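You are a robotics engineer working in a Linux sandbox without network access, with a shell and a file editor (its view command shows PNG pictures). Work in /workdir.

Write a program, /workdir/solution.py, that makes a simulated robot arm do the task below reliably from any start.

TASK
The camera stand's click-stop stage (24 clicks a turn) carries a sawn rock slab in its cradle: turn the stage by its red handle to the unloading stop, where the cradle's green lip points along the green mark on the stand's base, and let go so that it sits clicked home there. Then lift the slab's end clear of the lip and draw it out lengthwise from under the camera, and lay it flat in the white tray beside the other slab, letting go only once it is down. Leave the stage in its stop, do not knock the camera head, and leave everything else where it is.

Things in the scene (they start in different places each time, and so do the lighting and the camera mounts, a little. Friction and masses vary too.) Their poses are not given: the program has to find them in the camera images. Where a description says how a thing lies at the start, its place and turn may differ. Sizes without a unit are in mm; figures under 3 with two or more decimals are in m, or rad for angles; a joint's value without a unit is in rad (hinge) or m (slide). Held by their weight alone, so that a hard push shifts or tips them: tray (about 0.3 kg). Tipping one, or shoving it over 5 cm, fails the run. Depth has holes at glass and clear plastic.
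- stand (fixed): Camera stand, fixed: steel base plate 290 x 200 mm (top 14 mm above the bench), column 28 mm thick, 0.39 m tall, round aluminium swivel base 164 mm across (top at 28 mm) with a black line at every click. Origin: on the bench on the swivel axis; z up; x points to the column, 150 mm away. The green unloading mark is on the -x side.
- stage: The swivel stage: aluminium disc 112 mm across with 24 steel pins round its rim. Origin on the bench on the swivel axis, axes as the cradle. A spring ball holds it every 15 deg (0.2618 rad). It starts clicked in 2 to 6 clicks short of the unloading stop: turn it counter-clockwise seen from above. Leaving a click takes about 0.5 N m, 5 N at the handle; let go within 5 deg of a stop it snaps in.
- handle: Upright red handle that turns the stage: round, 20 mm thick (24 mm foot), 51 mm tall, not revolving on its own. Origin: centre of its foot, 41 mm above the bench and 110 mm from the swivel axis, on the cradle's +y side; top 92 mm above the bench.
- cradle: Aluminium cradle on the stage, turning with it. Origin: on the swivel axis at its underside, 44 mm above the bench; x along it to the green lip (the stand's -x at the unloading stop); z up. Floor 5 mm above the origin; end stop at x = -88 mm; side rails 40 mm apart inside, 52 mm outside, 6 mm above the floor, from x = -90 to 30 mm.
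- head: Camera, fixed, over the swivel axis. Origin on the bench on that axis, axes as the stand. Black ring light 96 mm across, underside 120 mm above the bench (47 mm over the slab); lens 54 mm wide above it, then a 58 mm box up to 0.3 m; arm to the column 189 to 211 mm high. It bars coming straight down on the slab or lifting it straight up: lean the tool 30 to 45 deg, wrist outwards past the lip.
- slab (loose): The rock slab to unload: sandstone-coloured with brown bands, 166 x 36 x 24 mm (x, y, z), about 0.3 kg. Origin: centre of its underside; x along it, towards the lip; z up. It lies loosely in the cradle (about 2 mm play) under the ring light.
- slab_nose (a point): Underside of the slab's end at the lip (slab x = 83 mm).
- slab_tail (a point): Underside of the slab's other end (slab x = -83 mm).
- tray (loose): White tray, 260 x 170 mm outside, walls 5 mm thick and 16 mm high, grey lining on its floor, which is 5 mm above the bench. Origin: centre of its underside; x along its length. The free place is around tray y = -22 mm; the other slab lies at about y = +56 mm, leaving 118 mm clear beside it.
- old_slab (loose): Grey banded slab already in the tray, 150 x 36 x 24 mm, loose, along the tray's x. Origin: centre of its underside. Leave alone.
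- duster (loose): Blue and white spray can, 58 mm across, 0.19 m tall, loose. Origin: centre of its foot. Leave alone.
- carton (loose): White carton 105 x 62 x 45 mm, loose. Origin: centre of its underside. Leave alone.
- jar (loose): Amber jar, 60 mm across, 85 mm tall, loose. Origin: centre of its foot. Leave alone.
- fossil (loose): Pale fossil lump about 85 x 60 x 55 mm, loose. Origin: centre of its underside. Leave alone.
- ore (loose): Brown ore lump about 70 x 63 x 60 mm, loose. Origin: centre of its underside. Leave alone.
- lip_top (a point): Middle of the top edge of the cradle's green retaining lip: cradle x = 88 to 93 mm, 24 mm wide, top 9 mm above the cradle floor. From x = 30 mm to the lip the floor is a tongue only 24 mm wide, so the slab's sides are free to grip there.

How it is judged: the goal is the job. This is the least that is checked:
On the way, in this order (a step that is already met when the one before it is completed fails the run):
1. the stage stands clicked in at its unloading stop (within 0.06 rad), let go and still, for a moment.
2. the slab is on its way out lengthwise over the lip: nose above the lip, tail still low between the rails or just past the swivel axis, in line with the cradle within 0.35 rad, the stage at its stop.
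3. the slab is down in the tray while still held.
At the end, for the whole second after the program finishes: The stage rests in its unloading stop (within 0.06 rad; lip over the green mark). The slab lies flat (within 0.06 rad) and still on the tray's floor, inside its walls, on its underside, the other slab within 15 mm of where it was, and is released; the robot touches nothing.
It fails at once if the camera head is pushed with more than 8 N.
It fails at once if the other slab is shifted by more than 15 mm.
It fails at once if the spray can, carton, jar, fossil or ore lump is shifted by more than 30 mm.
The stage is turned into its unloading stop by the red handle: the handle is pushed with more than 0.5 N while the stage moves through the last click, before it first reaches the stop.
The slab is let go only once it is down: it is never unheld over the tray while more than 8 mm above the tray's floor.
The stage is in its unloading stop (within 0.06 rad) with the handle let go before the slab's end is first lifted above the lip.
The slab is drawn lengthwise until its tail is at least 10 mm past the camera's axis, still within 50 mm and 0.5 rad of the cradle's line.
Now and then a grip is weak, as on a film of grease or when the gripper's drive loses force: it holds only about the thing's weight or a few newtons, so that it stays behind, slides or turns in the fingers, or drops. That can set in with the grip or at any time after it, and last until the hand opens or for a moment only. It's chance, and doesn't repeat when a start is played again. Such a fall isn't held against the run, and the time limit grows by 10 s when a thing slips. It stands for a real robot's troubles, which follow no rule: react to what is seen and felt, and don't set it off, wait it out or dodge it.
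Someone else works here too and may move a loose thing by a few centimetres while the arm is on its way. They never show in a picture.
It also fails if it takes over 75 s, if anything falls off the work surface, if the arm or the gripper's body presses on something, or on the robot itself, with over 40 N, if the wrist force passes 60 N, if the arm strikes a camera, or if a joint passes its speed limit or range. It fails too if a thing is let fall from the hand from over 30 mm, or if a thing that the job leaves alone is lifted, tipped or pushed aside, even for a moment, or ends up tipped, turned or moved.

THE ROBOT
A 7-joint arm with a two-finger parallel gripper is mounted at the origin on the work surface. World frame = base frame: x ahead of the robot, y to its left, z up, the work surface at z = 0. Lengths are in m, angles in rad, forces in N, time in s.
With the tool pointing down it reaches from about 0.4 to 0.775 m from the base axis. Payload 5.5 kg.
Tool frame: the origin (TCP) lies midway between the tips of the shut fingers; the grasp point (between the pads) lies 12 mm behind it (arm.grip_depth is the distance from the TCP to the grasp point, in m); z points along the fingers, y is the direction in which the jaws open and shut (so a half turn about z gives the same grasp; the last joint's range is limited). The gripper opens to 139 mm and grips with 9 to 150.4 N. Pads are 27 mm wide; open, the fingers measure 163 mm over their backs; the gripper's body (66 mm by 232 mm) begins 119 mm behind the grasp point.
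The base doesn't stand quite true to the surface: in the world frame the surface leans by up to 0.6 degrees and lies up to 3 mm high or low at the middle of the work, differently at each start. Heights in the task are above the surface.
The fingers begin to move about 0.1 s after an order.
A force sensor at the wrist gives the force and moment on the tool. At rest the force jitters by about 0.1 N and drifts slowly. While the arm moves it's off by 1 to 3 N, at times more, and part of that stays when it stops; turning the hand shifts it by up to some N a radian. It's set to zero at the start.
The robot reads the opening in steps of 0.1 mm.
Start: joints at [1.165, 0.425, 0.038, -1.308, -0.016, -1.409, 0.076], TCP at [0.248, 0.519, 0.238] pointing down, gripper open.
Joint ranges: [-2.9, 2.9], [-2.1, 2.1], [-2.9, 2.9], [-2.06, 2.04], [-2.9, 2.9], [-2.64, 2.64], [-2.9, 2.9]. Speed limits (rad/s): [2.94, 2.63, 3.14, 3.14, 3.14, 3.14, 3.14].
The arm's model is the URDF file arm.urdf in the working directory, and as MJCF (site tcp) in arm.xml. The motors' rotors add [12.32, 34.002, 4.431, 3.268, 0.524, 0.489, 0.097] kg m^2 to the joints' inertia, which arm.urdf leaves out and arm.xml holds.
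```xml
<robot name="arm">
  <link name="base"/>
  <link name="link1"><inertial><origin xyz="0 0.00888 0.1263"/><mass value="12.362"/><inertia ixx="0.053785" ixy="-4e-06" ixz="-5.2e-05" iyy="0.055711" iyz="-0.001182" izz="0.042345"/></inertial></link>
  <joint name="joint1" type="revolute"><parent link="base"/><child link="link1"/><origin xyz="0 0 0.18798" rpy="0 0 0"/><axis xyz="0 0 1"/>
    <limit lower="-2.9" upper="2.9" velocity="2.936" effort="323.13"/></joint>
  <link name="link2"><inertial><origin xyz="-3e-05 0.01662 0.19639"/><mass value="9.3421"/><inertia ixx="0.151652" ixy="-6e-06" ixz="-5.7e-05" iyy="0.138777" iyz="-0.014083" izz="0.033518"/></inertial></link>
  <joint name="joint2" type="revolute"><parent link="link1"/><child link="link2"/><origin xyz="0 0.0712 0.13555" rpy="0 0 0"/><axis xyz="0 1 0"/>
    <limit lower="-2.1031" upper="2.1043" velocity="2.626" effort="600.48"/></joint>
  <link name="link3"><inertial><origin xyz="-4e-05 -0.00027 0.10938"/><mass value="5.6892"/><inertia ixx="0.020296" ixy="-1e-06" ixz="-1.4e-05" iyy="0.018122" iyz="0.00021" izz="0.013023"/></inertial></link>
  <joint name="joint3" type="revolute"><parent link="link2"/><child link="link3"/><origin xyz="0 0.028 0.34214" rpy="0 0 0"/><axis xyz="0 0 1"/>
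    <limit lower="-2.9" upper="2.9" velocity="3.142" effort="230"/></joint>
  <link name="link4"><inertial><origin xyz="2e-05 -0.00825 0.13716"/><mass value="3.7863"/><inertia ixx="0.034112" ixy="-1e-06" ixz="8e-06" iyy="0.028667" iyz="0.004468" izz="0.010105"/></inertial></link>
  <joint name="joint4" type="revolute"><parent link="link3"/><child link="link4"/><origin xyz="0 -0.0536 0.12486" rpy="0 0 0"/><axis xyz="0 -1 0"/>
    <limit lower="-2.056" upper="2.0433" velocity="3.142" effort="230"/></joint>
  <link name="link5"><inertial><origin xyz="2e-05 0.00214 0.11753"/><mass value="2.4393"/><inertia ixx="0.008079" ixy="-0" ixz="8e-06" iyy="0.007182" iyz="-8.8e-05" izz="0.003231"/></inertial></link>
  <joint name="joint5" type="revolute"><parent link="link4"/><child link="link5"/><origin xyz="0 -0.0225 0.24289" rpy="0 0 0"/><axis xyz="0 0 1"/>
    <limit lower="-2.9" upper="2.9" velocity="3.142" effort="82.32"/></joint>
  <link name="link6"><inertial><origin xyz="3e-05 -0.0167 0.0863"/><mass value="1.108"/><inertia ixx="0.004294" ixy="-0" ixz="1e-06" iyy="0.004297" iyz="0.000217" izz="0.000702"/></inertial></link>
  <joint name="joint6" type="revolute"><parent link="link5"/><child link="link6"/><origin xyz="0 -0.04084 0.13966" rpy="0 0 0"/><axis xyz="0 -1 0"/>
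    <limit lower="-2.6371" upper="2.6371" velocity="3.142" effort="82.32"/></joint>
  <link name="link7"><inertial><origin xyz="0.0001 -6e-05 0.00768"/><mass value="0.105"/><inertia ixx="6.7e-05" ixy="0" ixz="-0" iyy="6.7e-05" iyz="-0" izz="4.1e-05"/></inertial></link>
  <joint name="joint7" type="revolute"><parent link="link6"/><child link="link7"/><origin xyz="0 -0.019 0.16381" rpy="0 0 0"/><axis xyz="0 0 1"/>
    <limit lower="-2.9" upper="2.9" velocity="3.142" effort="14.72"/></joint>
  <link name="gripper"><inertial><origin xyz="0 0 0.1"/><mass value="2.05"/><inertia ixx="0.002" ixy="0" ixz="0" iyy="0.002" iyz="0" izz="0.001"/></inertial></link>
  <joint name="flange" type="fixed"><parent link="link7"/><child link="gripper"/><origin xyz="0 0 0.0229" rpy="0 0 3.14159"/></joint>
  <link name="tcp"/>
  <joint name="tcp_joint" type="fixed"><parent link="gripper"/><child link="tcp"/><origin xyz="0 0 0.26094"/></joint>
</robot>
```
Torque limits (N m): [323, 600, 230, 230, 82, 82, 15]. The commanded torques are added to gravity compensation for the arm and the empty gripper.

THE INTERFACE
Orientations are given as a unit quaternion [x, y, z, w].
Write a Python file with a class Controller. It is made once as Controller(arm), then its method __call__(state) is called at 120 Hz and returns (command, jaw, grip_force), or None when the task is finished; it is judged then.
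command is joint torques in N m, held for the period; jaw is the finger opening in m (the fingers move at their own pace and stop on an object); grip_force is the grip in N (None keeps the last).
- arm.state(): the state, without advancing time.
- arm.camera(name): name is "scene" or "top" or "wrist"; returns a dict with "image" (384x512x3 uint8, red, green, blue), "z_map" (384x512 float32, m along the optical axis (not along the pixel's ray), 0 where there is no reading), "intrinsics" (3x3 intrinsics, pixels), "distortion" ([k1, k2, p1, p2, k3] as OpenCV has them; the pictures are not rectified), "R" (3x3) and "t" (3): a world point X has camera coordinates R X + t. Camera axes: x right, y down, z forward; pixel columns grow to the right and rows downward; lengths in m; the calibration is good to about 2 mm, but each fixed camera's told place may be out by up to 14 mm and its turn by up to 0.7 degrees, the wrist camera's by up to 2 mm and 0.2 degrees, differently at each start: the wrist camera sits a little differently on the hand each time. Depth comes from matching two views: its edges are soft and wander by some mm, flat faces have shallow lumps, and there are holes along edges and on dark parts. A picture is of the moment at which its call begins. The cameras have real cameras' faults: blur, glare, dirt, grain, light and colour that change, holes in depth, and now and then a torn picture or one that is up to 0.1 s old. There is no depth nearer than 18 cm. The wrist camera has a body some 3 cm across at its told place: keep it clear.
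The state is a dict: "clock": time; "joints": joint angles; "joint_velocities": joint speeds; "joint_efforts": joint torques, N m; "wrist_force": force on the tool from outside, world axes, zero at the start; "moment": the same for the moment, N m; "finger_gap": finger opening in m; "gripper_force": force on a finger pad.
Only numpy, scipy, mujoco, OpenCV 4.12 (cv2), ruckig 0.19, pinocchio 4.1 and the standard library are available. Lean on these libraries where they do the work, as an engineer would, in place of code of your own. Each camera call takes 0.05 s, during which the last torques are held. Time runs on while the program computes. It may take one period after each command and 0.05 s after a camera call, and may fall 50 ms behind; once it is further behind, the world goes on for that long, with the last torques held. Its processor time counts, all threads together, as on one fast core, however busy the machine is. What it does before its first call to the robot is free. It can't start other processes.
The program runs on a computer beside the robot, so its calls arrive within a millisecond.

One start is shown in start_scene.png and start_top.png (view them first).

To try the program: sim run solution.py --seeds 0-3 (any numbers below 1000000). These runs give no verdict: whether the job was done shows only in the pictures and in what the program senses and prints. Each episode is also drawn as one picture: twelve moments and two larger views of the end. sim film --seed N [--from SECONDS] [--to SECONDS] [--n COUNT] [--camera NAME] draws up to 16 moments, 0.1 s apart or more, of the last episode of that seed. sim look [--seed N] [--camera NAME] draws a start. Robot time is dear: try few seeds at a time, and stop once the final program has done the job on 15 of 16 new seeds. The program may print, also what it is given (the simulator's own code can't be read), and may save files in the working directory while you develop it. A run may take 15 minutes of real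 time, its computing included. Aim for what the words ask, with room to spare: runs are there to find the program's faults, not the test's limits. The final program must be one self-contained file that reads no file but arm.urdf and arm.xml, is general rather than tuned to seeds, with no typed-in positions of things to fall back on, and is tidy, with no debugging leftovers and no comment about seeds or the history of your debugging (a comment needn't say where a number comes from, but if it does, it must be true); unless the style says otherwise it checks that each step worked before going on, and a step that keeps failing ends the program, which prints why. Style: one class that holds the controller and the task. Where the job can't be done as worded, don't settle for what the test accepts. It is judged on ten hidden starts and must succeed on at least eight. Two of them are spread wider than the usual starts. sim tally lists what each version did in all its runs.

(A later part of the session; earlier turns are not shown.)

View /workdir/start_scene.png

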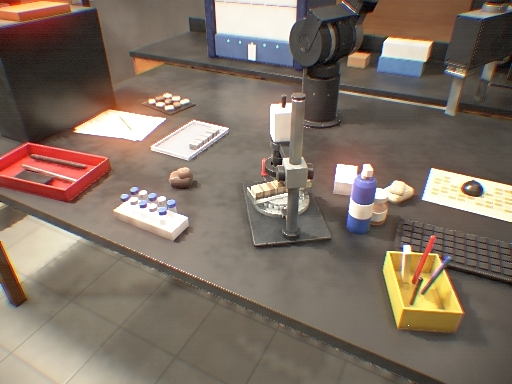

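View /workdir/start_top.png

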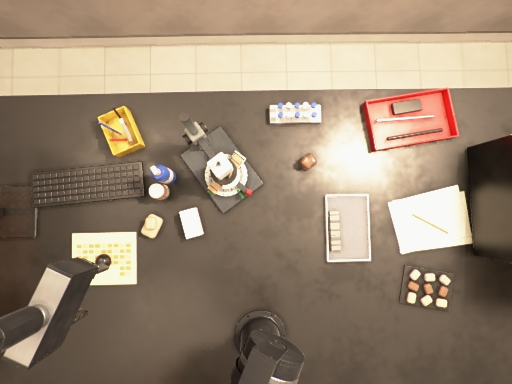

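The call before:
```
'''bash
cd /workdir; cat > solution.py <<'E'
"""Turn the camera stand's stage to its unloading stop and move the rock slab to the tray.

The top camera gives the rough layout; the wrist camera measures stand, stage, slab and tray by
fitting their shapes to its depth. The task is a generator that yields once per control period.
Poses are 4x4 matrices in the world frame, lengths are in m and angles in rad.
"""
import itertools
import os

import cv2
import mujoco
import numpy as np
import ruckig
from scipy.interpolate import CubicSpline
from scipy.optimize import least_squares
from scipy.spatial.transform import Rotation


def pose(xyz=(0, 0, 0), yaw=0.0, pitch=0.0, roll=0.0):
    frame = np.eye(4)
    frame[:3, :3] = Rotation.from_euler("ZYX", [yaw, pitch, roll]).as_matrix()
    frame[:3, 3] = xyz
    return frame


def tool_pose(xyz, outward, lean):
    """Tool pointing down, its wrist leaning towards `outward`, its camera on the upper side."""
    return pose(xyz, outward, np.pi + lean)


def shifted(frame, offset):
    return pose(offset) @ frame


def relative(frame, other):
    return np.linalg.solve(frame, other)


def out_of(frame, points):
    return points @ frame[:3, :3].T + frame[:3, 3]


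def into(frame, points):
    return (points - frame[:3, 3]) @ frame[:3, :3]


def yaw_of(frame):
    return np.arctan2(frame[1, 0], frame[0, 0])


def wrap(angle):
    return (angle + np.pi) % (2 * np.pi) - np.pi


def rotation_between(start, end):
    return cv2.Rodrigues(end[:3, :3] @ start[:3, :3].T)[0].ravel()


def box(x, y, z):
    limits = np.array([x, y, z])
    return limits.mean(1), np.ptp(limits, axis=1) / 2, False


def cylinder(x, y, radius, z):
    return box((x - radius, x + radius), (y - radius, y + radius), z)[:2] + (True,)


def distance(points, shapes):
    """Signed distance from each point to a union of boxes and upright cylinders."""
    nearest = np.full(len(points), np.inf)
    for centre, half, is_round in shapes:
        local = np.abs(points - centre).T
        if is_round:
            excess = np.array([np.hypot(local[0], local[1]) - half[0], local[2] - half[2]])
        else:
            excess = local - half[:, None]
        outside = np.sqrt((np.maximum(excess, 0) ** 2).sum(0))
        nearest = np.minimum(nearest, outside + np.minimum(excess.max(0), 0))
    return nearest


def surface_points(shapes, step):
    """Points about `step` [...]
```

View /workdir/m.png

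```text
data/t0070.pkl [ 0.564 -0.086] 48.0 [ 0.529 -0.401] 16.0 [(0.6, 0.39, 0.36)] 350
data/t0420.pkl [0.63  0.165] 41.0 [ 0.517 -0.269] 0.0 [(0.6, 0.36, 0.36)] 378
data/t0895.pkl [0.594 0.124] 37.0 [ 0.469 -0.389] -8.0 [(0.51, 0.37, 0.37)] 382
data/t1550.pkl [0.581 0.021] 39.0 [ 0.601 -0.281] 16.0 [(0.54, 0.46, 0.36)] 432
data/t2409.pkl [ 0.586 -0.098] 45.0 [ 0.535 -0.467] 0.0 [(0.55, 0.33, 0.35)] 410
data/t2682.pkl [0.547 0.024] 37.0 [ 0.427 -0.473] 0.0 [(0.45, 0.38, 0.36)] 391
data/t2908.pkl [0.518 0.082] 44.0 [ 0.367 -0.305] 8.0 [(0.52, 0.35, 0.36)] 372
data/t3226.pkl [0.599 0.09 ] 44.0 [ 0.391 -0.239] 8.0 [(0.61, 0.39, 0.35)] 394
data/t3560.pkl [ 0.564 -0.052] 51.0 [ 0.523 -0.401] 8.0 [(0.65, 0.45, 0.36)] 387
data/t6112.pkl [0.5   0.122] 51.0 [ 0.529 -0.329] -8.0 [(0.55, 0.41, 0.36)] 366
data/t6540.pkl [0.533 0.103] 36.0 [ 0.499 -0.485] -8.0 [(0.61, 0.38, 0.34)] 383
data/t6860.pkl [0.602 0.156] 56.0 [ 0.571 -0.269] 0.0 [(0.58, 0.39, 0.34)] 389
data/t7250.pkl [0.568 0.1  ] 39.0 [ 0.547 -0.317] 0.0 [(0.65, 0.37, 0.34)] 482
data/t8199.pkl [0.602 0.061] 37.0 [ 0.499 -0.251] 8.0 [(0.52, 0.39, 0.34)] 361
data/t8589.pkl [0.558 0.079] 42.0 [ 0.457 -0.275] -8.0 [(0.65, 0.43, 0.37)] 474
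data/t9737.pkl [0.569 0.201] 40.0 [ 0.601 -0.335] 0.0 [(0.6, 0.39, 0.35)] 334
```

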